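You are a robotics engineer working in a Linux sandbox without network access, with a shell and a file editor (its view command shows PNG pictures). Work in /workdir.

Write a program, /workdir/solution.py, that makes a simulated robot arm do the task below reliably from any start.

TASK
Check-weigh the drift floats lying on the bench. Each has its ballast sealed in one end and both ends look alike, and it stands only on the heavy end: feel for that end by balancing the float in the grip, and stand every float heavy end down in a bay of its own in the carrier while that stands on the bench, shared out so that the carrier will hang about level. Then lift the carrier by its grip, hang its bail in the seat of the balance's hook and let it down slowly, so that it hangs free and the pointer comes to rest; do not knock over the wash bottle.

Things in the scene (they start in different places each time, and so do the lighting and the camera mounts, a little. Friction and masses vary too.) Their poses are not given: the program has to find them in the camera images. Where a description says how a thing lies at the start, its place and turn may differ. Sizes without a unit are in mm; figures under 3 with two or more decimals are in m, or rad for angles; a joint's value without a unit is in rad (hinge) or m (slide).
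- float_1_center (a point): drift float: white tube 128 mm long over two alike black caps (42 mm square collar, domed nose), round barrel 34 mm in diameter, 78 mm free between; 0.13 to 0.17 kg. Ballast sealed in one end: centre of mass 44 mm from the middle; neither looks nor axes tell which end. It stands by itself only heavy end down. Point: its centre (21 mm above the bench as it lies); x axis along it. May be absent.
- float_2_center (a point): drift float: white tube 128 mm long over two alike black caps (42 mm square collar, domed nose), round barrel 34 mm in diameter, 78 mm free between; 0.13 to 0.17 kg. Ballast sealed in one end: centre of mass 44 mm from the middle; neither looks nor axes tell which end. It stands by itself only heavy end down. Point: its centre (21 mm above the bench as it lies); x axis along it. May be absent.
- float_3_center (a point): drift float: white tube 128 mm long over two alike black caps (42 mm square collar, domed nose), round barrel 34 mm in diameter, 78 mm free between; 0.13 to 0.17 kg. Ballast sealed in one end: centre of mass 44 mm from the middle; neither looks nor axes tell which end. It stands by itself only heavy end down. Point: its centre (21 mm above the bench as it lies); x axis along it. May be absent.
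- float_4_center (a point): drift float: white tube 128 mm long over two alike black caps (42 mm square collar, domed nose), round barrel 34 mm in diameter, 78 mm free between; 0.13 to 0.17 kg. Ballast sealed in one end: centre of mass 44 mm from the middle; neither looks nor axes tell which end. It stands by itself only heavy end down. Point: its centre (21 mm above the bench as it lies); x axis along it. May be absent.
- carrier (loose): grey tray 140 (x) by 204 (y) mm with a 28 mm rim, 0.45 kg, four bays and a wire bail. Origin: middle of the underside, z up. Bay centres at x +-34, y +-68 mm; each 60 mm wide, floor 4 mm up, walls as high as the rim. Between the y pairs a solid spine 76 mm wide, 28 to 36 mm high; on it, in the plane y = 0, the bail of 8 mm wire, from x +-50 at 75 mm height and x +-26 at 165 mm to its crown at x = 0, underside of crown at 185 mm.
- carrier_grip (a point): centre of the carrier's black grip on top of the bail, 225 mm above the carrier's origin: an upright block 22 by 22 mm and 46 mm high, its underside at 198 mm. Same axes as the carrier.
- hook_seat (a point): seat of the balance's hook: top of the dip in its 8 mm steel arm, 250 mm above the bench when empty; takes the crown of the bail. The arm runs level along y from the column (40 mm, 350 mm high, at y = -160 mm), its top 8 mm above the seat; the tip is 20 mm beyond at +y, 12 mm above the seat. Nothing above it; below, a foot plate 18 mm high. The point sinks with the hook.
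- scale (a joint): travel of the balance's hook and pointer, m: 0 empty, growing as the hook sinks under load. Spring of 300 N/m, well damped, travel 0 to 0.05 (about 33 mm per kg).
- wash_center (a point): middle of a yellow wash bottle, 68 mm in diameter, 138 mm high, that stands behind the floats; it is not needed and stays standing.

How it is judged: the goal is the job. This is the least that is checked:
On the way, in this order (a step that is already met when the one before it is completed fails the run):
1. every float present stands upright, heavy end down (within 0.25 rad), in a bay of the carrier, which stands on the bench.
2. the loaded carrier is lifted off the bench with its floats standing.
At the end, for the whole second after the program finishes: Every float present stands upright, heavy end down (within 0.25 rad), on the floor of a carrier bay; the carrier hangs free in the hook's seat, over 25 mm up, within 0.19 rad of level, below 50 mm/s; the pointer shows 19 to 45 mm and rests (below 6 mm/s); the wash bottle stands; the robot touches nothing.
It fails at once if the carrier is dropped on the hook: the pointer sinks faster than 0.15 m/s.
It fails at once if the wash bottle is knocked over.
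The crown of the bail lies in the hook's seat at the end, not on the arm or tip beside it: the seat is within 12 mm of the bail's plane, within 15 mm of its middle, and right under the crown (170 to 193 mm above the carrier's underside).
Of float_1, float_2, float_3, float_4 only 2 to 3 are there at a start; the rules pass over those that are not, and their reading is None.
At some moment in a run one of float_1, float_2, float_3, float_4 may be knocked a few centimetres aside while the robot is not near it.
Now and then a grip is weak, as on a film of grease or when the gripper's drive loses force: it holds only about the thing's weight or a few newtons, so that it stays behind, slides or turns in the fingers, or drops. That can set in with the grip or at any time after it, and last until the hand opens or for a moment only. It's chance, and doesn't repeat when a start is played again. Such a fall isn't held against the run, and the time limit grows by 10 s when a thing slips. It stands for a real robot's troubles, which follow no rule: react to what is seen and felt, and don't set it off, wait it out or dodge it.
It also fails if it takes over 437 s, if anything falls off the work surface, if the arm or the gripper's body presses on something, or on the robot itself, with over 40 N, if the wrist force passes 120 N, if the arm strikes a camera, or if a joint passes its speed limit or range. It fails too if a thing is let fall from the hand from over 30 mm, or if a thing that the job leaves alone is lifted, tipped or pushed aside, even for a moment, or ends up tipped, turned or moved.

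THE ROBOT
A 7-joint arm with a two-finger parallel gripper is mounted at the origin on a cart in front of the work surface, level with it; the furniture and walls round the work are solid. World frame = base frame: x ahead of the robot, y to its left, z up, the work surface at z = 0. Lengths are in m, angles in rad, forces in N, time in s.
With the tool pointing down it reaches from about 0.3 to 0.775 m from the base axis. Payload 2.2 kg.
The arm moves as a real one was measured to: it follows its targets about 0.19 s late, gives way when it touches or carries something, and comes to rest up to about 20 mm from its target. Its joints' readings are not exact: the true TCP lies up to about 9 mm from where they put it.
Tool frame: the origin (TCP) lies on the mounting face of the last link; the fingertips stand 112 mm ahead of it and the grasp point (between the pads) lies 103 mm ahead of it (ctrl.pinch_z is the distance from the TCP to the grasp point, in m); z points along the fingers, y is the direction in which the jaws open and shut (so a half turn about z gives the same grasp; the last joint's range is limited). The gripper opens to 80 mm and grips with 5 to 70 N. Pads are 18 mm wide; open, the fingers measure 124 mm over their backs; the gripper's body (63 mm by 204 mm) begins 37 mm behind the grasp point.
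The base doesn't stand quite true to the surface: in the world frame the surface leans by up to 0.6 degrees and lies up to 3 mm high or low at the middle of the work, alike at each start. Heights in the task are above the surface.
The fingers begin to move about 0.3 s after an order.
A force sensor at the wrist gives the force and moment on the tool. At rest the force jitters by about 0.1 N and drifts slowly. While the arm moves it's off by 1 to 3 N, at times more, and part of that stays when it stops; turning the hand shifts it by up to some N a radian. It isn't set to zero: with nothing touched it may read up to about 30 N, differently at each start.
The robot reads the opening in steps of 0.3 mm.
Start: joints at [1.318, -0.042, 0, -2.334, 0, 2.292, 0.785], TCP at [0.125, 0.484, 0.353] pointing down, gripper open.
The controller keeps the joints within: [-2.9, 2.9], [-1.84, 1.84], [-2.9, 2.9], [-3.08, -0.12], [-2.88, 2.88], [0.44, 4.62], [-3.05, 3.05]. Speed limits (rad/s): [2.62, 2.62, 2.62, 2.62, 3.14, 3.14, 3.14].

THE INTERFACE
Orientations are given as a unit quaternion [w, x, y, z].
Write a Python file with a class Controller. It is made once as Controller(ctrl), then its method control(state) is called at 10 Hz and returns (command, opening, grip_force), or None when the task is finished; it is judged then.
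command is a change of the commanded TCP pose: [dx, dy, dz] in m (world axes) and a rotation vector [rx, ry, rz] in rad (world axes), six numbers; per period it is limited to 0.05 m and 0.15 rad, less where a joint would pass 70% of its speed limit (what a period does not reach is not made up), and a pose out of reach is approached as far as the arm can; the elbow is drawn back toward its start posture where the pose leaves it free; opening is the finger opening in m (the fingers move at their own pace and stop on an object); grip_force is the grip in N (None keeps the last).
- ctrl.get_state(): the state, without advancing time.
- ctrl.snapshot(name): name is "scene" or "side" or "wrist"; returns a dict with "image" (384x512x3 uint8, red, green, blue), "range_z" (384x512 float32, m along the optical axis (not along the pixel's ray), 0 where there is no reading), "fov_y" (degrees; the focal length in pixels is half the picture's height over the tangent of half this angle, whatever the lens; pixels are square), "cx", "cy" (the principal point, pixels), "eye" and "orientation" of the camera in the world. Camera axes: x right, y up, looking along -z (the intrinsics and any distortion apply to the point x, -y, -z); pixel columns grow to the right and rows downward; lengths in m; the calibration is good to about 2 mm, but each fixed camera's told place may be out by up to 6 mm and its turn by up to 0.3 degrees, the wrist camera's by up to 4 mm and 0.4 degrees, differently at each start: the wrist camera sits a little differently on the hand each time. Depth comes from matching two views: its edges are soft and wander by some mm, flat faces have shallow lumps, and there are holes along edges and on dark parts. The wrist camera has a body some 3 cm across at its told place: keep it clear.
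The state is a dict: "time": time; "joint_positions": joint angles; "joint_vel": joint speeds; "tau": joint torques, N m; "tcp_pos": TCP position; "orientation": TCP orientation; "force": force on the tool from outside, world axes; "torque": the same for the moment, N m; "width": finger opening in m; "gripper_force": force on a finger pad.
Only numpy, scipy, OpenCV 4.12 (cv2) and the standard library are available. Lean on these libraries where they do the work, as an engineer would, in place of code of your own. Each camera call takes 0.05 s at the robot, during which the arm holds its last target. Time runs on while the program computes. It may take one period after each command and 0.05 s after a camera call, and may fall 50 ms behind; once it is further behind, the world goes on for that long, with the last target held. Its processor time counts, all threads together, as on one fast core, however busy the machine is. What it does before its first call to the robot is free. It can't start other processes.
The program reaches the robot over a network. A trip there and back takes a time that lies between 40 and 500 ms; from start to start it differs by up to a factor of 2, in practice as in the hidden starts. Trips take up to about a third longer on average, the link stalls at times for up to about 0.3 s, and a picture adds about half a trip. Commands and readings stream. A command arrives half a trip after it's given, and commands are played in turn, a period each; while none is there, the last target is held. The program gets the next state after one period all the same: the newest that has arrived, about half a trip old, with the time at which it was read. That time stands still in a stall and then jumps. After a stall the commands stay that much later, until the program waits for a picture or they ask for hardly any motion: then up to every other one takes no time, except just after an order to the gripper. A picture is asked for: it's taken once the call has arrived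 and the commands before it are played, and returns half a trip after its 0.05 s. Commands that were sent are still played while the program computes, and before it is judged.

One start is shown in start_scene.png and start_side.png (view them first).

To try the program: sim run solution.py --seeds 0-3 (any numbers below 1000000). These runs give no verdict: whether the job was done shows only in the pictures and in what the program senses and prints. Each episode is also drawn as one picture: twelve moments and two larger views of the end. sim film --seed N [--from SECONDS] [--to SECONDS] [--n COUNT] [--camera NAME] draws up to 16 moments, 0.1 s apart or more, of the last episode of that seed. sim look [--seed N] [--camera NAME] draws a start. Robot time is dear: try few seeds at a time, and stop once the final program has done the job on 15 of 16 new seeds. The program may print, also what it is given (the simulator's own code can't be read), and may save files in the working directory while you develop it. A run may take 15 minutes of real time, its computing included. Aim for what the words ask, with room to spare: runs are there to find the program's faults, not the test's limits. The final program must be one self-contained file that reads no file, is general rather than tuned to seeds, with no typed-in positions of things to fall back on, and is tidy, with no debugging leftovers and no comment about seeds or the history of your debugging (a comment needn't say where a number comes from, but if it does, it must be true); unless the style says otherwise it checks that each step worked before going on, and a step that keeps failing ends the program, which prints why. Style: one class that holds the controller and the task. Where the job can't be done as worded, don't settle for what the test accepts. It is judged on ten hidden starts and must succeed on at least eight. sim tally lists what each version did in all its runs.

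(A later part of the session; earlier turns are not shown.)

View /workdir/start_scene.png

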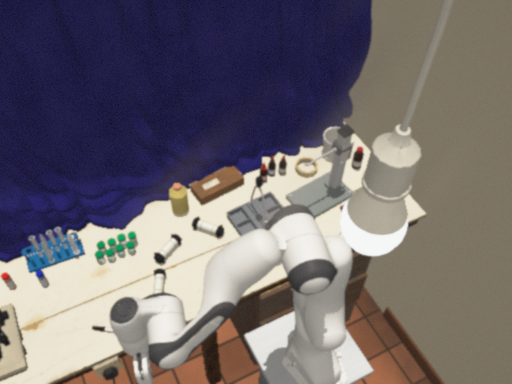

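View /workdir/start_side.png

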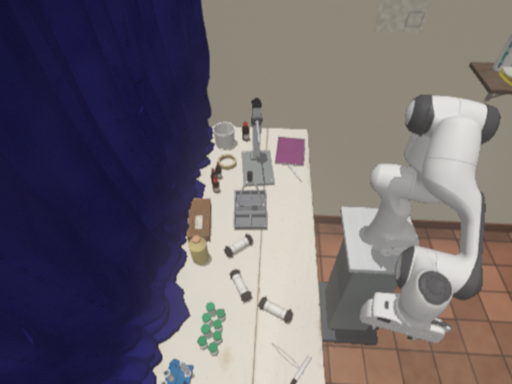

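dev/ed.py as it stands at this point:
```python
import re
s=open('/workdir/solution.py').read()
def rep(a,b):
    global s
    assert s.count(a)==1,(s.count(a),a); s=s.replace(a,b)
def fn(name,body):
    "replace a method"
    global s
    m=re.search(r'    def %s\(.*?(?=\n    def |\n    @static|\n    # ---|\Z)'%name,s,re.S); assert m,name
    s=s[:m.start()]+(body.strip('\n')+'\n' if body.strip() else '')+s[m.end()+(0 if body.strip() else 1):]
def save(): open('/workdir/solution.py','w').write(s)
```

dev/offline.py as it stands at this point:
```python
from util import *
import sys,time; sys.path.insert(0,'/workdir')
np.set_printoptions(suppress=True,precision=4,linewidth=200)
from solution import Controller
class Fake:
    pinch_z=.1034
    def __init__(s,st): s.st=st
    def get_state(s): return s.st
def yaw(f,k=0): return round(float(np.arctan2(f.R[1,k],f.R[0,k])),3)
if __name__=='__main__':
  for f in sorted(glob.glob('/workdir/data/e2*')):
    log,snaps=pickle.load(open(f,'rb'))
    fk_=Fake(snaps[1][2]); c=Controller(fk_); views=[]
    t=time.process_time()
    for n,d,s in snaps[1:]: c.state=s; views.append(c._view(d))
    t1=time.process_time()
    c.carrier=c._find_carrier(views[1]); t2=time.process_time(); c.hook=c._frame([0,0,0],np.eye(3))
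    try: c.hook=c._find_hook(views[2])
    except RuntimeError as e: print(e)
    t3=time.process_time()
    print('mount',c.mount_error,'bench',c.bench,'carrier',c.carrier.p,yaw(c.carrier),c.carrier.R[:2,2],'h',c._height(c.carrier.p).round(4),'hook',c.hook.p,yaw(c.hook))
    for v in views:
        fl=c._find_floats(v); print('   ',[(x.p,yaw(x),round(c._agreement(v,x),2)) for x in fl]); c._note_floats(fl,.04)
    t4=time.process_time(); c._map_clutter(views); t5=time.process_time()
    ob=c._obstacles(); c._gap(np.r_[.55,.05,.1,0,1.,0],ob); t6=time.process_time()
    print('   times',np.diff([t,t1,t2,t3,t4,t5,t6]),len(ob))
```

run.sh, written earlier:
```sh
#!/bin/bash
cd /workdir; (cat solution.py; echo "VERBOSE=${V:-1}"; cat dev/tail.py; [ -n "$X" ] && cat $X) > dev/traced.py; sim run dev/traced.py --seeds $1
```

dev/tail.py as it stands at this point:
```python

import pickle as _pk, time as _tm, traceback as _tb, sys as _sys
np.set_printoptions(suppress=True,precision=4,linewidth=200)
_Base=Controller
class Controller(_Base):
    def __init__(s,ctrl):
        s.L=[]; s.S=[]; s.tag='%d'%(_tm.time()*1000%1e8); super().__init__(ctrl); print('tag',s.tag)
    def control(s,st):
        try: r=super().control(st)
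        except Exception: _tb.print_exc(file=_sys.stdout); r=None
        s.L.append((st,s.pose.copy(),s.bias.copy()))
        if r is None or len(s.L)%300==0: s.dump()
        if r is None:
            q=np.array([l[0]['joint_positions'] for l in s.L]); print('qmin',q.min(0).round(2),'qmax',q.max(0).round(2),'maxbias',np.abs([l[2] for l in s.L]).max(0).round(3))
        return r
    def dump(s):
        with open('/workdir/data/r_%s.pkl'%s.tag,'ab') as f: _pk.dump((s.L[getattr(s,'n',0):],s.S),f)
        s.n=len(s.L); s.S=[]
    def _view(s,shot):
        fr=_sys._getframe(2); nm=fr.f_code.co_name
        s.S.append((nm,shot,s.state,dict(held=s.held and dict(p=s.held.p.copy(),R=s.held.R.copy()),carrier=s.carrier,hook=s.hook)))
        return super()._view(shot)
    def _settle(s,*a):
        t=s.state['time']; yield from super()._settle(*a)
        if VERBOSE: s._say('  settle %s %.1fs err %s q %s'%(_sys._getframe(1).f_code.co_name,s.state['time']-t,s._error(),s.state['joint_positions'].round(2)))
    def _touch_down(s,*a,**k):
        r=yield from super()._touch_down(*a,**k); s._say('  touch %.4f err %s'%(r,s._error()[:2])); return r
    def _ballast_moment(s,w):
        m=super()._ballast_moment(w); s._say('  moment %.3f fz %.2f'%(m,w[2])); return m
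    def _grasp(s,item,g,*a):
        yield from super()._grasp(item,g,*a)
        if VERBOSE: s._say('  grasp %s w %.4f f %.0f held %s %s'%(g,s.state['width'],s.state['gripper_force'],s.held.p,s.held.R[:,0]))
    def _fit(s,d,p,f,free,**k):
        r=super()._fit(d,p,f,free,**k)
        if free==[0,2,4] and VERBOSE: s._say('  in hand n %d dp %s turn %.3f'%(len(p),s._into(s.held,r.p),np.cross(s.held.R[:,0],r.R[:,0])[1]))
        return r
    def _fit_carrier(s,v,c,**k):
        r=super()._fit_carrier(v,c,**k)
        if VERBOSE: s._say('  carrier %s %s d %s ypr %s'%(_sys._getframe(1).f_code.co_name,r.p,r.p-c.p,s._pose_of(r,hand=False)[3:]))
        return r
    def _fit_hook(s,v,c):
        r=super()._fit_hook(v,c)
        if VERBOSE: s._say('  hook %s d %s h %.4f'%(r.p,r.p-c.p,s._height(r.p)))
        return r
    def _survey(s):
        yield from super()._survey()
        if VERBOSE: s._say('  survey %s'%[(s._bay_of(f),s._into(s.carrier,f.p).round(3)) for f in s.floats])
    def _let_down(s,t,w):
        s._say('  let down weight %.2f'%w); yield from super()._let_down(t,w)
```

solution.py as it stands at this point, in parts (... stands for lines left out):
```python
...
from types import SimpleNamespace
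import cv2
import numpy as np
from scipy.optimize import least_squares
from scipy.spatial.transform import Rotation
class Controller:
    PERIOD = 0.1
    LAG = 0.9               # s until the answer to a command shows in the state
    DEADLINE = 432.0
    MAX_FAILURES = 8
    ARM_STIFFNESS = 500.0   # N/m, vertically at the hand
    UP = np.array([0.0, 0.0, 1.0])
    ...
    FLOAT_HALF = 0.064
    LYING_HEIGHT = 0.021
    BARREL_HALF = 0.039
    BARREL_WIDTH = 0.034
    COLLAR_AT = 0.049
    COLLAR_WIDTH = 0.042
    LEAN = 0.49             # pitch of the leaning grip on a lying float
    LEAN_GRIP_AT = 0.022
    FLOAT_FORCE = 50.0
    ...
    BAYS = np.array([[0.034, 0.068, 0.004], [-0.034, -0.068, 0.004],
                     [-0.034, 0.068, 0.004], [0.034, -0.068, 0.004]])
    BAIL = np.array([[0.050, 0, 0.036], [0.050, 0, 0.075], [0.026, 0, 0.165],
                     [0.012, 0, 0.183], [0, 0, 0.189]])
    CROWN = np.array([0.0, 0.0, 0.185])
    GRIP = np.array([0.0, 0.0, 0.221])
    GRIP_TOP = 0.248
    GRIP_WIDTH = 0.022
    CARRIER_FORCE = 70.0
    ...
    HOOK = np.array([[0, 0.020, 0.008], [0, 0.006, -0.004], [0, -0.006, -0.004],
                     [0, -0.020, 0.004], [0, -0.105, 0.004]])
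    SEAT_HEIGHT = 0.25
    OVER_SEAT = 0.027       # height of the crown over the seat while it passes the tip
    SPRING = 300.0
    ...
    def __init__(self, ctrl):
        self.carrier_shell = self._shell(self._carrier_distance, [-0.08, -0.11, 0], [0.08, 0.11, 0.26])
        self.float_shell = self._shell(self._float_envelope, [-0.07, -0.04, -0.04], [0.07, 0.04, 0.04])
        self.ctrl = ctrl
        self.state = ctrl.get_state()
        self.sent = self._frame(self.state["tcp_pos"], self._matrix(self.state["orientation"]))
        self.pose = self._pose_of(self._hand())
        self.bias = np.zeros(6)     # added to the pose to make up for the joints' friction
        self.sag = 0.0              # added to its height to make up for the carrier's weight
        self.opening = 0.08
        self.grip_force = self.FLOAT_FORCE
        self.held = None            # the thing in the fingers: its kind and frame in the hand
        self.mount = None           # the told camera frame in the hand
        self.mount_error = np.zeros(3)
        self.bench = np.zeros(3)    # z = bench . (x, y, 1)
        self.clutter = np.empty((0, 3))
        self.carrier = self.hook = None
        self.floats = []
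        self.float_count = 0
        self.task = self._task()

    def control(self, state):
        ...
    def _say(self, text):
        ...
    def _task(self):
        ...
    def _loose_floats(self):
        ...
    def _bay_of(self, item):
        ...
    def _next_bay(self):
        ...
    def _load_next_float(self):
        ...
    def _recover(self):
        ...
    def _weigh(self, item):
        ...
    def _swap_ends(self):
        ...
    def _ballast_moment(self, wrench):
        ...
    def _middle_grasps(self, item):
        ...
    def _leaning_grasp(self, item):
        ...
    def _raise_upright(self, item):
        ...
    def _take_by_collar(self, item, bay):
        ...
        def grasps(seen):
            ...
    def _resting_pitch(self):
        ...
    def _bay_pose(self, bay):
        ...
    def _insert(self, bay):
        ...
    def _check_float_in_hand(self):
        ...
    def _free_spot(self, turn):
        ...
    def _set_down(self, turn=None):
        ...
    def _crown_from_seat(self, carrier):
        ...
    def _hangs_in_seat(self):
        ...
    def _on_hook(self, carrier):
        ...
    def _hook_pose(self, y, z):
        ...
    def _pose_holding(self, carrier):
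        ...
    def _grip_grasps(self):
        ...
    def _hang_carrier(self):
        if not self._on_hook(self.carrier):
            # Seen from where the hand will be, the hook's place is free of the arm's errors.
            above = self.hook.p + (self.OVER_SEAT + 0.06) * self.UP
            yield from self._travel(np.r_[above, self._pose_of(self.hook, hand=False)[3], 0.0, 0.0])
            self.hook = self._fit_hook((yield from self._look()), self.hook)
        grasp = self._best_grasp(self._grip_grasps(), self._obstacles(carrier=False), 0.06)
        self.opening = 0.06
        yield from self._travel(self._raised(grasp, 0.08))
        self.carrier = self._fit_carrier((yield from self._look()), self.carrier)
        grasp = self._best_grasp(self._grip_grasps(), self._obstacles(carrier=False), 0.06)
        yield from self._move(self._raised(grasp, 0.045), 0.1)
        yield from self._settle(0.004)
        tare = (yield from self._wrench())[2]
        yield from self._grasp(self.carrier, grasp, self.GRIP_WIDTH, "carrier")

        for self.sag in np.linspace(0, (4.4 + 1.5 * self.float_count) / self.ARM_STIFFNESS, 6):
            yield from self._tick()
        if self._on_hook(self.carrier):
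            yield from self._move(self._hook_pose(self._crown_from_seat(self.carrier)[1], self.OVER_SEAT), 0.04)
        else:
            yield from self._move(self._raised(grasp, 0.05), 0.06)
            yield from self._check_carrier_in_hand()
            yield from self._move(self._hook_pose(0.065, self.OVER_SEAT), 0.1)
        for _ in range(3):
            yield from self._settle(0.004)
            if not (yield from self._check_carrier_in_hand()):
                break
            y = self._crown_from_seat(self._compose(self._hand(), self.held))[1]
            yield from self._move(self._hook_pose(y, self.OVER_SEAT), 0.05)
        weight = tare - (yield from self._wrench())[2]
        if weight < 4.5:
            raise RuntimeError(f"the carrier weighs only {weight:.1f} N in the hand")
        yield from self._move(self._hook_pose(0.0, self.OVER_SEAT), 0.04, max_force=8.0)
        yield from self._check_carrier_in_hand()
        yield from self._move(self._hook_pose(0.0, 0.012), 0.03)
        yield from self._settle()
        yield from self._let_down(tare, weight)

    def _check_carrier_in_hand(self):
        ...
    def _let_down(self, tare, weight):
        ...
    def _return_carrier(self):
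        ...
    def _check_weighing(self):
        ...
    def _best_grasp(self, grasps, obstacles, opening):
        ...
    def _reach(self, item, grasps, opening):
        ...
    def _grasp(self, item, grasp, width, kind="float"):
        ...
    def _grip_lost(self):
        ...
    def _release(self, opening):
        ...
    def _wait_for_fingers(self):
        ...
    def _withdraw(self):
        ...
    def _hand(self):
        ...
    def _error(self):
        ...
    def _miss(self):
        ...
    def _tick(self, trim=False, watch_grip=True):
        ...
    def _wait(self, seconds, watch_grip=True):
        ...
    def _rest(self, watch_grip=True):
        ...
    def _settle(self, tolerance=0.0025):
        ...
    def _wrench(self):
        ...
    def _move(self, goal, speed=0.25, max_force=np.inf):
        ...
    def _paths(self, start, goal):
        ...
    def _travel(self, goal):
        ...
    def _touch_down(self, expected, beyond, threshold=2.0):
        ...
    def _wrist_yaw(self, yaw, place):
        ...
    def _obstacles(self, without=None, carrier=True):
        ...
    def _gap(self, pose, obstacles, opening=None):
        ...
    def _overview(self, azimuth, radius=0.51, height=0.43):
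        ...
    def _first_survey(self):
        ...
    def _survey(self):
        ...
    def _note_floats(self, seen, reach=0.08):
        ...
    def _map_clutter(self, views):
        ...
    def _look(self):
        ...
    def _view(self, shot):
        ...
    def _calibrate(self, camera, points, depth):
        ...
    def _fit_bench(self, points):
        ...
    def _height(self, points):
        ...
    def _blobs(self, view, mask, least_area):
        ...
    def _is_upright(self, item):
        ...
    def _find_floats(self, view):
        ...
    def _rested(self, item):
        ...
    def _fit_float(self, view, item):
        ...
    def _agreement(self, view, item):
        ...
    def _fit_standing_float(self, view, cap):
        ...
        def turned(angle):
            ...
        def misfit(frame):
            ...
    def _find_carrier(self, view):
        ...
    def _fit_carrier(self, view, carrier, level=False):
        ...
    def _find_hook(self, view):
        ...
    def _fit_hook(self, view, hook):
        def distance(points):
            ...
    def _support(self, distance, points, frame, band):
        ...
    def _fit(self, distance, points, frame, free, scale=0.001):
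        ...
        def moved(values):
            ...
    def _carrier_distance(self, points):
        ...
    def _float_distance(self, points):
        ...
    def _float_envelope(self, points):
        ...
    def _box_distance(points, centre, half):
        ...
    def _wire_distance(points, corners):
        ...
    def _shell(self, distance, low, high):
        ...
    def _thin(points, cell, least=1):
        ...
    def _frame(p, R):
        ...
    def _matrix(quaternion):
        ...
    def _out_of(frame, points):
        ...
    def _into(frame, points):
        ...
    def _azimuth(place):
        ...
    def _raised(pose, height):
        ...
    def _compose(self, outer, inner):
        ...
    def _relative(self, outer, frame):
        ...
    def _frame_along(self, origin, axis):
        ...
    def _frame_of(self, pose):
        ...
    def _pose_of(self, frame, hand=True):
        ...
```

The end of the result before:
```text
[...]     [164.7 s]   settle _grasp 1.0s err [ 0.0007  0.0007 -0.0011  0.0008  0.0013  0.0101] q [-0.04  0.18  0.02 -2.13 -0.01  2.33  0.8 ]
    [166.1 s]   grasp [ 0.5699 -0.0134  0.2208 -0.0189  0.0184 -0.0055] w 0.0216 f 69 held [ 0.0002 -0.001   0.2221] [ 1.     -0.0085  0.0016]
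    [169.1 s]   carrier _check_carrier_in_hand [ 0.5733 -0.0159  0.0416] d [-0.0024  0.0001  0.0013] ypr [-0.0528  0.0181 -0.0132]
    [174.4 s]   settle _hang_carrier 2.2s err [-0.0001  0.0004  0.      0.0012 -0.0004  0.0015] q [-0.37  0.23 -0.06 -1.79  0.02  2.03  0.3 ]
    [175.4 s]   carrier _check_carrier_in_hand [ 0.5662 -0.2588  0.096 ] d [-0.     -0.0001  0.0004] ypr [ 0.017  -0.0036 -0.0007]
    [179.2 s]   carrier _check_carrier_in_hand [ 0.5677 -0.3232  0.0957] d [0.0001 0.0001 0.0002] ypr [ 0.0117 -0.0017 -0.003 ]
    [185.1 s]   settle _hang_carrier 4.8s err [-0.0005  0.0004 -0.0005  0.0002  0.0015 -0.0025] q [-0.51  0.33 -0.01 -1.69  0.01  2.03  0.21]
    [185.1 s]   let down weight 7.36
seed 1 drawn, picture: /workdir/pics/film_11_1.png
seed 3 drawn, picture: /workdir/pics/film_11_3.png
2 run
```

```bash
cd /workdir/dev; rm ../data/r_*; python3 - <<'EOF'
from ed import *
rep('''        self.opening = 0.0
        yield from self._wait_for_fingers()
        if not width - 0.004 < self.state["width"] < width + 0.007:
            raise RuntimeError(f"the fingers closed to {1000 * self.state['width']:.0f} mm on the {kind}")
''','''        opening = self.opening
        for _ in range(3):
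            self.opening = 0.0
            yield from self._wait_for_fingers()
            if not width - 0.004 < self.state["width"] < width + 0.007:
                raise RuntimeError(f"the fingers closed to {1000 * self.state['width']:.0f} mm on the {kind}")
            if self.state["gripper_force"] > 0.5 * self.grip_force:
                break
            self._say(f"the fingers press with only {self.state['gripper_force']:.0f} N")
            yield from self._release(opening)
        else:
            raise RuntimeError("the grip stays weak")
''')
save()
t=open('tail.py').read()
t=t.replace("s.tag='%d'%(_tm.time()*1000%1e8); super().__init__(ctrl);","super().__init__(ctrl); s.tag='%05d'%(abs(s.state['force'][0])*1e7%1e5);")
t=t.replace("open('/workdir/data/r_%s.pkl'%s.tag,'ab')","open('/workdir/data/r_%s_%05d.pkl'%(s.tag,getattr(s,'n',0)),'wb')")
t=t.replace("if VERBOSE: s._say('  settle","if VERBOSE>1: s._say('  settle").replace("free==[0,2,4] and VERBOSE:","free==[0,2,4] and VERBOSE>1:").replace("if VERBOSE: s._say('  grasp","if VERBOSE>1: s._say('  grasp")
t=t.replace("s._say('  touch","VERBOSE and s._say('  touch").replace("s._say('  moment","VERBOSE and s._say('  moment")
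t=t.replace("        s.L.append(","        if s.held and st['gripper_force']<20 and not getattr(s,'wk',0): s._say('  WEAK force %.1f'%st['gripper_force'])\n        s.wk=s.held and st['gripper_force']<20\n        s.L.append(")
open('tail.py','w').write(t)
u=open('util.py').read(); u=u[:u.index('def load(')]+'''def load(tag):
    L=[];S=[]
    for f in sorted(glob.glob('/workdir/data/r_%s_*'%tag)):
        l,s=pickle.load(open(f,'rb')); L+=l;S+=s
    return L,S
'''
open('util.py','w').write(u)
EOF
./run.sh 4-7
```

```text
seed 4: ran (214.79 s, 0.23 s of it while the program computed)
  peaks (forces smoothed over 0.04 s; joint_speed as a share of its limit): {'wrist_N': 7.88, 'joint_speed': 0.45}
  printed:
    tag 28405
    [  8.3 s]   carrier _find_carrier [ 0.6182 -0.0789  0.0007] d [ 0.0041 -0.0033  0.0028] ypr [-0.1269  0.0068  0.0019]
    [  8.3 s]   hook [ 0.5485 -0.3181  0.2537] d [0.0024 0.0001 0.0025] h 0.2508
    [  8.3 s] found 2 floats, the carrier and the hook
    [ 24.6 s] the fingers press with only 19 N
    [ 30.6 s]   moment -0.047 fz -1.43
    [ 31.7 s] ballast moment -0.047 N m
    [ 47.1 s]   touch 0.0018 err [0.0051 0.0017]
    [ 49.1 s]   moment -0.083 fz -1.46
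    [ 70.6 s]   touch 0.0023 err [-0.0002  0.0004]
    [ 90.0 s]   carrier _insert [ 0.6163 -0.0794  0.0006] d [-0.0019 -0.0004 -0.0001] ypr [-0.1214  0.0068  0.0019]
    [ 99.3 s]   touch 0.0000 err [-0.0006  0.    ]
    [101.7 s] float set into bay 1
    [105.2 s]   carrier _find_carrier [ 0.6169 -0.0805  0.001 ] d [ 0.0015 -0.0025  0.0029] ypr [-0.1065  0.0178  0.001 ]
    [108.1 s]   survey [(0, array([0.039, 0.068, 0.068])), (None, array([-0.127,  0.437,  0.021]))]
    [119.7 s]   WEAK force 11.4
    [121.9 s]   moment -0.079 fz -1.18
    [123.1 s] the float has shifted in the fingers
    [123.1 s] the float has tipped toward its heavy end
    [129.8 s]   touch 0.0014 err [-0.0009 -0.0006]
    [131.6 s]   moment -0.125 fz -1.58
    [148.2 s]   carrier _insert [ 0.618  -0.0766  0.0035] d [0.0011 0.0039 0.0025] ypr [-0.1096  0.0178  0.001 ]
    [155.9 s]   touch -0.0000 err [-0.0011  0.0002]
    [161.4 s] float set into bay 2
    [163.6 s]   carrier _find_carrier [ 0.6164 -0.0812  0.0015] d [ 0.0017 -0.0025  0.0031] ypr [-0.1247  0.0213  0.0013]
    [166.6 s]   survey [(0, array([0.039, 0.07 , 0.067])), (1, array([-0.028, -0.064,  0.069]))]
    [170.1 s]   hook [ 0.5488 -0.3204  0.2537] d [ 0.0003 -0.0023  0.    ] h 0.2513
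    [172.7 s]   carrier _hang_carrier [ 0.6148 -0.0807  0.0004] d [-0.0016  0.0005 -0.0011] ypr [-0.1222  0.0078 -0.0031]
    [183.0 s]   carrier _check_carrier_in_hand [ 0.6179 -0.081   0.0419] d [0.0002 0.0001 0.0012] ypr [-0.1155  0.0201 -0.0131]
    [188.8 s]   carrier _check_carrier_in_hand [ 0.5432 -0.2577  0.0959] d [0.0003 0.     0.0003] ypr [ 0.0822 -0.0066 -0.0038]
    [192.5 s]   carrier _check_carrier_in_hand [ 0.5439 -0.3189  0.0995] d [-0.0007 -0.0002  0.0002] ypr [ 0.0872 -0.0042 -0.0102]
    [195.6 s]   let down weight 7.62
    [209.6 s]   carrier _check_weighing [ 0.543  -0.3275  0.0445] d [-0.0059 -0.0057 -0.0009] ypr [ 0.0962 -0.0085 -0.0243]
    [210.8 s]   carrier _check_weighing [ 0.5439 -0.3258  0.0444] d [ 0.0009  0.0017 -0.0002] ypr [ 0.0942 -0.0044 -0.0157]
    [211.9 s]   carrier _check_weighing [ 0.5441 -0.3262  0.0443] d [ 0.0002 -0.0004 -0.0001] ypr [ 0.0963 -0.0058 -0.0186]
    [213.1 s]   carrier _check_weighing [ 0.5431 -0.3262  0.0442] d [-0.001  -0.0001 -0.0001] ypr [ 0.0979 -0.0145 -0.0185]
    [213.1 s] done: 2 floats, hook down by 25 mm, tilt 0.02 rad
    qmin [-0.6  -0.37 -0.37 -2.9  -0.25  1.58 -2.36] qmax [ 1.32  0.88  0.25 -1.45  0.3   4.42  0.87] maxbias [0.007 0.004 0.01  0.013 0.029 0.016]
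seed 5: ran (289.85 s, 0.81 s of it while the program computed)
  peaks (forces smoothed over 0.04 s; joint_speed as a share of its limit): {'wrist_N': 9.14, 'joint_speed': 0.49}
  printed:
    tag 50062
    [  8.0 s]   carrier _find_carrier [ 0.5944 -0.039   0.002 ] d [ 0.0026 -0.0024  0.0035] ypr [-0.1889  0.0253  0.0005]
    [  8.0 s]   hook [ 0.5573 -0.3202  0.2551] d [ 0.003  -0.0019  0.0025] h 0.2509
    [  8.0 s] found 3 floats, the carrier and the hook
    [ 22.0 s]   moment -0.080 fz -1.28
    [ 23.0 s] ballast moment -0.080 N m
    [ 32.0 s]   touch 0.0015 err [-0.0003 -0.0001]
    [ 33.8 s]   moment -0.057 fz -1.27
    [ 51.6 s]   touch 0.0024 err [-0.0008 -0.0004]
    [ 73.5 s]   carrier _insert [ 0.5944 -0.0378  0.0009] d [ 0.      0.0012 -0.0011] ypr [-0.1865  0.0253  0.0004]
    [ 82.5 s]   touch -0.0004 err [-0.0005  0.0001]
    [ 84.9 s] float set into bay 1
    [ 88.2 s]   carrier _find_carrier [ 0.5934 -0.039   0.0023] d [ 0.0017 -0.0011  0.0035] ypr [-0.1823  0.0307  0.0023]
    [ 90.7 s]   survey [(0, array([0.039, 0.067, 0.067])), (None, array([-0.082,  0.175,  0.021])), (None, array([-0.116,  0.404,  0.022]))]
    [103.9 s]   moment -0.065 fz -1.35
    [104.8 s] ballast moment -0.065 N m
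    [112.5 s]   touch 0.0004 err [0.0005 0.0013]
    [114.3 s]   moment -0.073 fz -1.45
    [122.2 s] the fingers press with only 11 N
    [133.6 s]   carrier _insert [ 0.5952 -0.0358  0.0037] d [0.0018 0.0032 0.0013] ypr [-0.1729  0.0307  0.002 ]
    [141.7 s]   touch 0.0007 err [-0.0007  0.    ]
    [147.1 s] float set into bay 2
    [149.0 s]   carrier _find_carrier [ 0.5946 -0.0394  0.0025] d [ 0.0029 -0.0021  0.0034] ypr [-0.1827  0.0274 -0.0114]
    [151.5 s]   survey [(0, array([0.037, 0.068, 0.068])), (1, array([-0.03 , -0.067,  0.068])), (None, array([-0.118,  0.404,  0.027]))]
    [165.3 s]   moment -0.056 fz -1.47
    [166.3 s] ballast moment -0.056 N m
    [179.0 s]   touch 0.0006 err [0.0039 0.0033]
    [180.8 s]   moment -0.088 fz -1.44
    [198.0 s]   carrier _insert [ 0.5944 -0.0346  0.0012] d [-0.0001  0.0048 -0.0012] ypr [-0.1622  0.0271 -0.012 ]
    [205.1 s]   touch 0.0030 err [-0.0008 -0.0002]
    [210.6 s] float set into bay 3
    [212.7 s]   carrier _find_carrier [ 0.5935 -0.0395  0.0023] d [ 0.0025 -0.0019  0.0036] ypr [-0.1714  0.0231 -0.0096]
    [215.2 s]   survey [(0, array([0.039, 0.068, 0.068])), (2, array([-0.03 ,  0.068,  0.068])), (1, array([-0.03 , -0.067,  0.068]))]
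    [218.7 s]   hook [ 0.557  -0.3206  0.2547] d [-0.0002 -0.0005 -0.0005] h 0.2510
    [221.1 s]   carrier _hang_carrier [ 0.5925 -0.04    0.0009] d [-0.0011 -0.0005 -0.0014] ypr [-0.1953  0.0138 -0.0103]
    [231.9 s]   WEAK force 0.0
    [232.0 s] step failed: the carrier has slipped out of the fingers
    [237.5 s]   carrier _find_carrier [ 0.5959 -0.0411  0.003 ] d [ 0.005  -0.0029  0.0042] ypr [-0.1994  0.0205  0.0039]
    [240.1 s]   survey [(0, array([0.035, 0.069, 0.066])), (2, array([-0.033,  0.069,  0.067])), (1, array([-0.032, -0.066,  0.068]))]
    [243.5 s]   hook [ 0.5573 -0.3214  0.2548] d [ 0.0003 -0.0008  0.0001] h 0.2511
    [245.9 s]   carrier _hang_carrier [ 0.5927 -0.0414  0.0009] d [-0.0032 -0.0003 -0.0021] ypr [-0.2046  0.0153 -0.0178]
    [254.9 s]   carrier _check_carrier_in_hand [ 0.5943 -0.0402  0.0431] d [0.0003 0.0023 0.0005] ypr [-0.2048  0.0199 -0.0088]
    [261.2 s]   carrier _check_carrier_in_hand [ 0.5545 -0.2572  0.0962] d [-0.0001 -0.0001 -0.0004] ypr [ 0.0508 -0.0002 -0.0034]
    [264.9 s]   carrier _check_carrier_in_hand [ 0.5577 -0.3227  0.0964] d [ 0.0001 -0.0001 -0.0001] ypr [ 0.0508 -0.0013 -0.007 ]
    [270.5 s]   let down weight 8.82
    [285.4 s]   carrier _check_weighing [ 0.5595 -0.3376  0.0415] d [ 0.005  -0.018   0.0029] ypr [ 0.0541  0.0309 -0.084 ]
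    [286.3 s]   carrier _check_weighing [ 0.5614 -0.3377  0.0416] d [ 0.002  -0.0001  0.0001] ypr [ 0.041   0.0423 -0.0864]
    [287.3 s]   carrier _check_weighing [ 0.5615 -0.3375  0.0414] d [ 0.0001  0.0002 -0.0002] ypr [ 0.0421  0.0449 -0.085 ]
    [288.3 s]   carrier _check_weighing [ 0.5605 -0.3376  0.0417] d [-0.001  -0.      0.0003] ypr [ 0.0538  0.0341 -0.0822]
    [288.3 s] done: 3 floats, hook down by 29 mm, tilt 0.09 rad
    qmin [-0.58 -0.42 -0.47 -2.97 -0.22  1.77 -0.72] qmax [ 1.32  0.88  0.21 -1.5   0.42  4.47  1.5 ] maxbias [0.006 0.005 0.01  0.023 0.031 0.018]
seed 6: ran (273.05 s, 0.41 s of it while the program computed)
  peaks (forces smoothed over 0.04 s; joint_speed as a share of its limit): {'wrist_N': 9.56, 'joint_speed': 0.49}
  printed:
    tag 22620
    [  7.9 s]   carrier _find_carrier [ 0.5751 -0.0878  0.0034] d [ 0.0007 -0.004   0.0044] ypr [-0.0722  0.0141  0.0026]
    [  7.9 s]   hook [ 0.5568 -0.2711  0.2586] d [ 0.0037 -0.0042  0.0054] h 0.2537
    [  7.9 s] found 3 floats, the carrier and the hook
    [ 22.0 s]   moment -0.079 fz -1.47
    [ 23.0 s] ballast moment -0.079 N m
    [ 29.9 s]   touch 0.0004 err [0.0002 0.0007]
    [ 31.8 s]   moment -0.079 fz -1.43
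    [ 51.2 s]   touch 0.0015 err [-0.      0.0003]
    [ 66.4 s] the fingers press with only 12 N
    [ 72.6 s]   carrier _insert [ 0.5753 -0.0885  0.002 ] d [ 0.0002 -0.0007 -0.0014] ypr [-0.0861  0.0141  0.0028]
    [ 81.7 s]   touch -0.0005 err [-0.0006 -0.0001]
    [ 84.1 s] float set into bay 1
    [ 87.5 s]   carrier _find_carrier [ 0.5754 -0.089   0.0036] d [ 0.0016 -0.0014  0.0041] ypr [-0.0776  0.0146 -0.0067]
    [ 90.2 s]   survey [(0, array([0.036, 0.069, 0.067])), (None, array([-0.027,  0.38 ,  0.022])), (None, array([-0.132,  0.514,  0.024]))]
    [103.4 s]   moment 0.049 fz -1.49
    [104.3 s] ballast moment +0.049 N m
    [117.3 s]   touch 0.0006 err [0.0042 0.0019]
    [119.1 s]   moment 0.079 fz -1.54
    [141.9 s]   carrier _insert [ 0.5751 -0.0868  0.0037] d [-0.0003  0.0022  0.0001] ypr [-0.0669  0.0145 -0.0068]
    [150.0 s]   touch -0.0010 err [-0.0011  0.0004]
    [155.5 s] float set into bay 2
    [157.6 s]   carrier _find_carrier [ 0.5758 -0.0893  0.0035] d [ 0.0024 -0.0024  0.0039] ypr [-0.0764  0.0098 -0.0021]
    [160.4 s]   survey [(0, array([0.036, 0.069, 0.067])), (1, array([-0.031, -0.066,  0.068])), (None, array([-0.132,  0.514,  0.021]))]
    [173.4 s]   moment 0.062 fz -1.65
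    [174.5 s] ballast moment +0.062 N m
    [183.2 s]   touch 0.0005 err [-0.0012 -0.0011]
    [185.1 s]   moment 0.107 fz -1.78
    [205.7 s]   carrier _insert [ 0.5761 -0.0839  0.0024] d [ 0.0003  0.0054 -0.0011] ypr [-0.0648  0.0098 -0.0022]
    [217.2 s]   touch 0.0005 err [ 0.0006 -0.0001]
    [222.7 s] float set into bay 3
    [224.7 s]   carrier _find_carrier [ 0.5751 -0.0898  0.0036] d [ 0.0022 -0.0024  0.0037] ypr [-0.0727  0.0108 -0.0044]
    [227.4 s]   survey [(0, array([0.037, 0.069, 0.068])), (1, array([-0.03 , -0.066,  0.068])), (2, array([-0.03 ,  0.071,  0.067]))]
    [230.7 s]   hook [ 0.5539 -0.269   0.2612] d [-0.0029  0.0022  0.0026] h 0.2571
    [232.8 s]   carrier _hang_carrier [ 0.5744 -0.0906  0.0023] d [-0.0007 -0.0008 -0.0013] ypr [-0.0902  0.0129 -0.0162]
    [242.9 s]   carrier _check_carrier_in_hand [ 0.5755 -0.0891  0.0437] d [-0.0001  0.0012  0.0009] ypr [-0.0855  0.0108 -0.0075]
    [247.6 s]   carrier _check_carrier_in_hand [ 0.5461 -0.2089  0.1028] d [ 0.0002 -0.0004  0.0001] ypr [ 0.1128 -0.0041 -0.0207]
    [251.2 s]   carrier _check_carrier_in_hand [ 0.5489 -0.2708  0.1062] d [ 0.0002 -0.     -0.0001] ypr [ 0.1098 -0.0039 -0.0219]
    [254.2 s]   let down weight 8.97
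    [268.7 s]   carrier _check_weighing [ 0.5587 -0.289   0.0416] d [ 0.0039 -0.019  -0.0007] ypr [ 0.1017  0.0329 -0.092 ]
    [269.6 s]   carrier _check_weighing [ 0.5588 -0.289   0.0413] d [ 0.0001  0.0001 -0.0003] ypr [ 0.1035  0.0338 -0.0922]
    [270.5 s]   carrier _check_weighing [ 0.5585 -0.2888  0.0415] d [-0.0003  0.0001  0.0002] ypr [ 0.1046  0.0344 -0.0932]
    [271.4 s]   carrier _check_weighing [ 0.5585 -0.2887  0.0414] d [ 0.      0.0002 -0.0001] ypr [ 0.1026  0.0335 -0.0927]
    [271.4 s] done: 3 floats, hook down by 36 mm, tilt 0.10 rad
    qmin [-0.69 -0.44 -0.38 -2.97 -0.44  1.79 -2.34] qmax [ 1.32  0.89  0.32 -1.48  0.23  4.48  1.06] maxbias [0.006 0.005 0.011 0.017 0.032 0.019]
seed 7: ran (263.88 s, 0.33 s of it while the program computed)
  peaks (forces smoothed over 0.04 s; joint_speed as a share of its limit): {'wrist_N': 9.22, 'joint_speed': 0.45}
  printed:
    tag 89582
    [  8.2 s]   carrier _find_carrier [ 0.5861 -0.0942  0.0043] d [ 0.0015 -0.0049  0.0045] ypr [-0.0886  0.0096 -0.0071]
    [  8.2 s]   hook [ 0.5374 -0.2846  0.2552] d [0.0016 0.0006 0.0006] h 0.2490
    [  8.2 s] found 3 floats, the carrier and the hook
    [ 22.6 s]   moment -0.077 fz -1.31
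    [ 23.7 s] ballast moment -0.077 N m
    [ 31.2 s]   touch 0.0011 err [-0.0001 -0.    ]
    [ 33.1 s]   moment -0.075 fz -1.44
    [ 53.0 s]   touch 0.0021 err [-0.0002  0.0004]
    [ 72.9 s]   carrier _insert [ 0.5863 -0.0935  0.0031] d [ 0.0002  0.0007 -0.0013] ypr [-0.088   0.0096 -0.0071]
    [ 82.2 s]   touch -0.0010 err [-0.0008 -0.0004]
    [ 84.6 s] float set into bay 1
    [ 89.6 s]   carrier _find_carrier [ 0.5857 -0.0959  0.0042] d [ 0.0013 -0.0019  0.0043] ypr [-0.0816  0.0134 -0.0093]
    [ 92.5 s]   survey [(0, array([0.037, 0.07 , 0.067])), (None, array([-0.022,  0.284,  0.021])), (None, array([-0.278,  0.397,  0.025]))]
    [106.6 s]   moment -0.063 fz -1.08
    [107.8 s] ballast moment -0.063 N m
    [117.2 s]   touch 0.0016 err [-0.0004 -0.0001]
    [119.1 s]   moment -0.054 fz -1.24
    [136.9 s]   carrier _insert [ 0.5863 -0.0925  0.0036] d [ 0.0007  0.0034 -0.0006] ypr [-0.0725  0.0133 -0.0094]
    [145.1 s]   touch -0.0007 err [-0.0011  0.0003]
    [150.7 s] float set into bay 2
    [152.8 s]   carrier _find_carrier [ 0.5858 -0.095   0.0046] d [ 0.0008 -0.0025  0.0046] ypr [-0.0919  0.0118 -0.0018]
    [155.7 s]   survey [(0, array([0.036, 0.07 , 0.067])), (1, array([-0.029, -0.068,  0.068])), (None, array([-0.282,  0.393,  0.021]))]
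    [169.2 s]   moment -0.068 fz -1.26
    [170.3 s] ballast moment -0.068 N m
    [177.2 s]   touch 0.0005 err [0.0003 0.0002]
    [179.1 s]   moment -0.071 fz -1.32
    [195.0 s]   carrier _insert [ 0.587  -0.088   0.0028] d [ 0.0013  0.007  -0.0017] ypr [-0.0776  0.0118 -0.0019]
    [204.2 s]   touch 0.0007 err [-0.0007  0.0001]
    [209.6 s] float set into bay 3
    [211.7 s]   carrier _find_carrier [ 0.586  -0.0956  0.0046] d [ 0.0014 -0.0028  0.0043] ypr [-0.0778  0.0096 -0.0019]
    [214.5 s]   survey [(0, array([0.036, 0.07 , 0.067])), (1, array([-0.03 , -0.067,  0.068])), (2, array([-0.03 ,  0.069,  0.067]))]
    [218.0 s]   hook [ 0.5382 -0.2856  0.2544] d [ 0.0008 -0.001  -0.0008] h 0.2494
    [220.3 s]   carrier _hang_carrier [ 0.584  -0.0957  0.0037] d [-0.0019 -0.0001 -0.0009] ypr [-0.0833  0.0066 -0.0075]
    [230.9 s]   carrier _check_carrier_in_hand [ 0.5861 -0.0962  0.0443] d [ 0.0005  0.0002 -0.0003] ypr [-0.0863  0.009  -0.0118]
    [235.9 s]   carrier _check_carrier_in_hand [ 0.5322 -0.2244  0.092 ] d [-0.0003  0.0004 -0.0003] ypr [ 0.0753 -0.005  -0.0065]
    [238.4 s]   carrier _check_carrier_in_hand [ 0.534  -0.2253  0.0957] d [ 0.0002 -0.0001  0.0003] ypr [ 0.0774 -0.0006 -0.0061]
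    [242.0 s]   carrier _check_carrier_in_hand [ 0.5341 -0.2845  0.0996] d [-0.     -0.     -0.0002] ypr [ 0.066   0.0001 -0.0092]
    [245.0 s]   let down weight 8.70
    [259.2 s]   carrier _check_weighing [ 0.5386 -0.3045  0.0433] d [ 0.     -0.0176 -0.0009] ypr [ 0.0866  0.0216 -0.0929]
    [260.2 s]   carrier _check_weighing [ 0.5382 -0.3044  0.0431] d [-0.0004  0.0001 -0.0002] ypr [ 0.0926  0.0197 -0.0947]
    [261.2 s]   carrier _check_weighing [ 0.5383 -0.3038  0.0433] d [0.0001 0.0006 0.0002] ypr [ 0.0887  0.0222 -0.0953]
    [262.2 s]   carrier _check_weighing [ 0.5382 -0.3036  0.0433] d [-0.0001  0.0002 -0.    ] ypr [ 0.0808  0.024  -0.0943]
    [262.2 s] done: 3 floats, hook down by 27 mm, tilt 0.10 rad
    qmin [-0.68 -0.37 -0.38 -2.91 -0.4   1.75 -0.86] qmax [ 1.32  0.8   0.28 -1.52  0.22  4.44  1.31] maxbias [0.006 0.005 0.007 0.013 0.029 0.016]
seed 4 drawn, picture: /workdir/pics/film_15_4.png
seed 5 drawn, picture: /workdir/pics/film_15_5.png
seed 6 drawn, picture: /workdir/pics/film_15_6.png
seed 7 drawn, picture: /workdir/pics/film_15_7.png
4 run
```

View /workdir/pics/film_15_6.png

```bash
cd /workdir/dev; cat > v16.py <<'EOF'
from offline import *
ims=[]
for tag in('22620','28405'):
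    L,S=load(tag); c=Controller(Fake(S[0][2])); c.state=S[0][2]; c._view(S[0][1])
    for nm,d,st,x in S:
        if nm=='_hang_carrier':
            c.state=st; v=c._view(d); h=c._fit_hook(v,x['hook']); print(h.p,c._height(h.p))
            im=np.zeros((450,900,3),np.uint8)
            for m,col in((v.valid,(0,0,255)),(v.smooth,(255,255,255))):
                P=c._into(h,v.xyz[m]); P=P[(abs(P[:,0])<.02)&(abs(P[:,2])<.025)&(abs(P[:,1]+.04)<.08)]
                im[np.clip(130-P[:,2]*5000,0,299).astype(int),np.clip(200-P[:,1]*5000,0,899).astype(int)]=col
                im[np.clip(350-P[:,0]*5000,0,449).astype(int),np.clip(200-P[:,1]*5000,0,899).astype(int)]=col
            for p in c.HOOK: cv2.circle(im,(int(200-p[1]*5000),int(130-p[2]*5000)),20,(0,255,0)); cv2.circle(im,(int(200-p[1]*5000),350),20,(0,255,0))
            ims.append(np.hstack([im,cv2.resize(d['image'][...,::-1],(600,450))])); break
cv2.imwrite('/workdir/pics/a.png',np.vstack(ims))
EOF
python3 v16.py; cd ..; sim film --seed 6 --from 246 --to 268 --n 12 --camera wrist
```

View /workdir/pics/a.png

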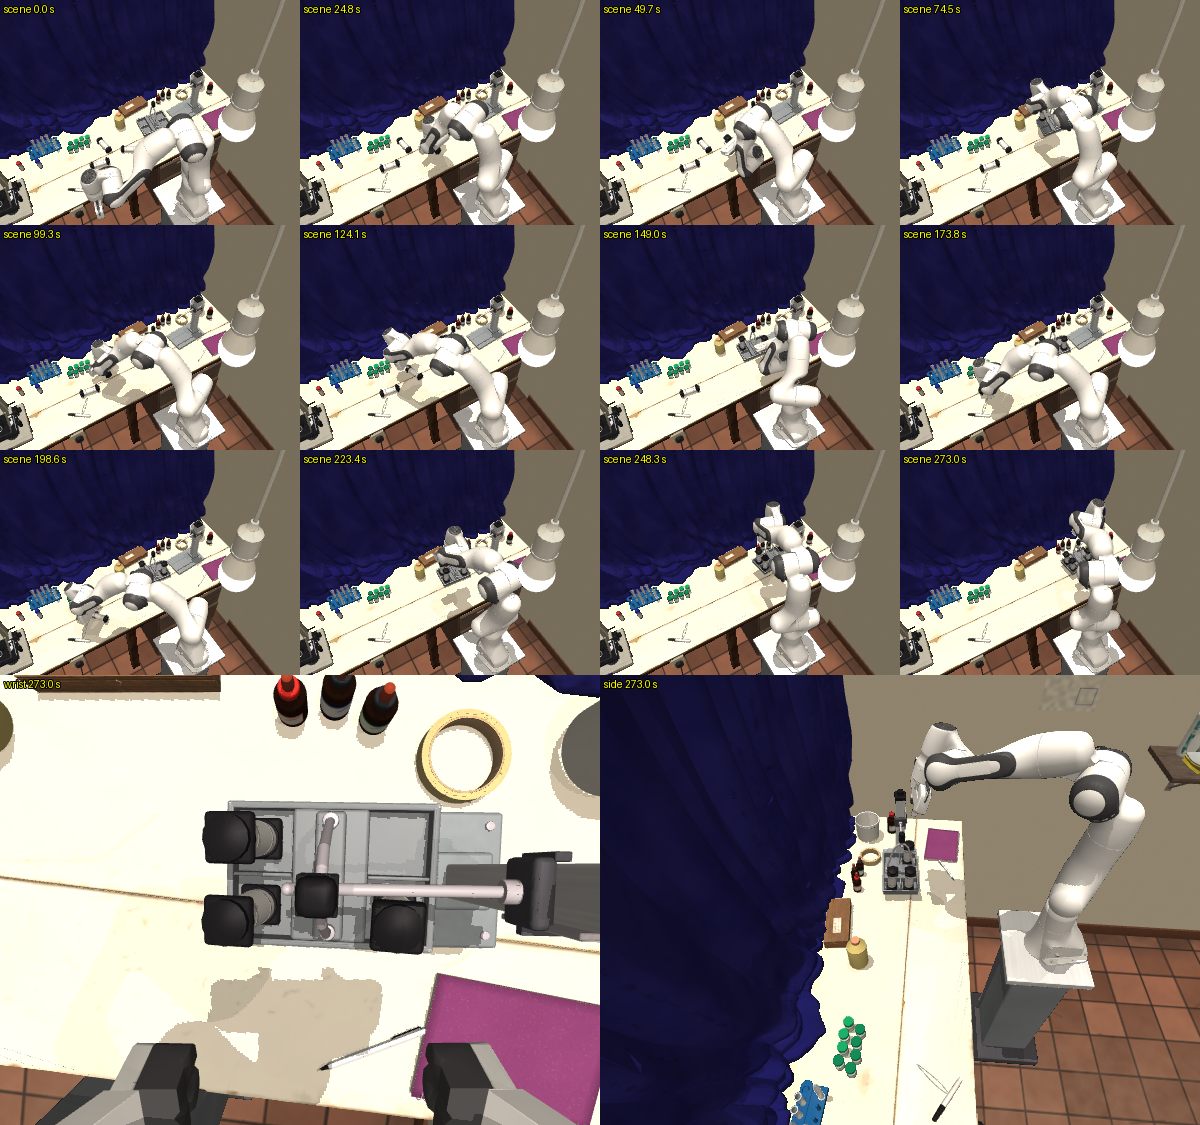

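```text
[ 0.5502 -0.2683  0.261 ] 0.25708191315934886
[ 0.5438 -0.316   0.2548] 0.25770750917846985
picture: /workdir/pics/part_3_6.png
```

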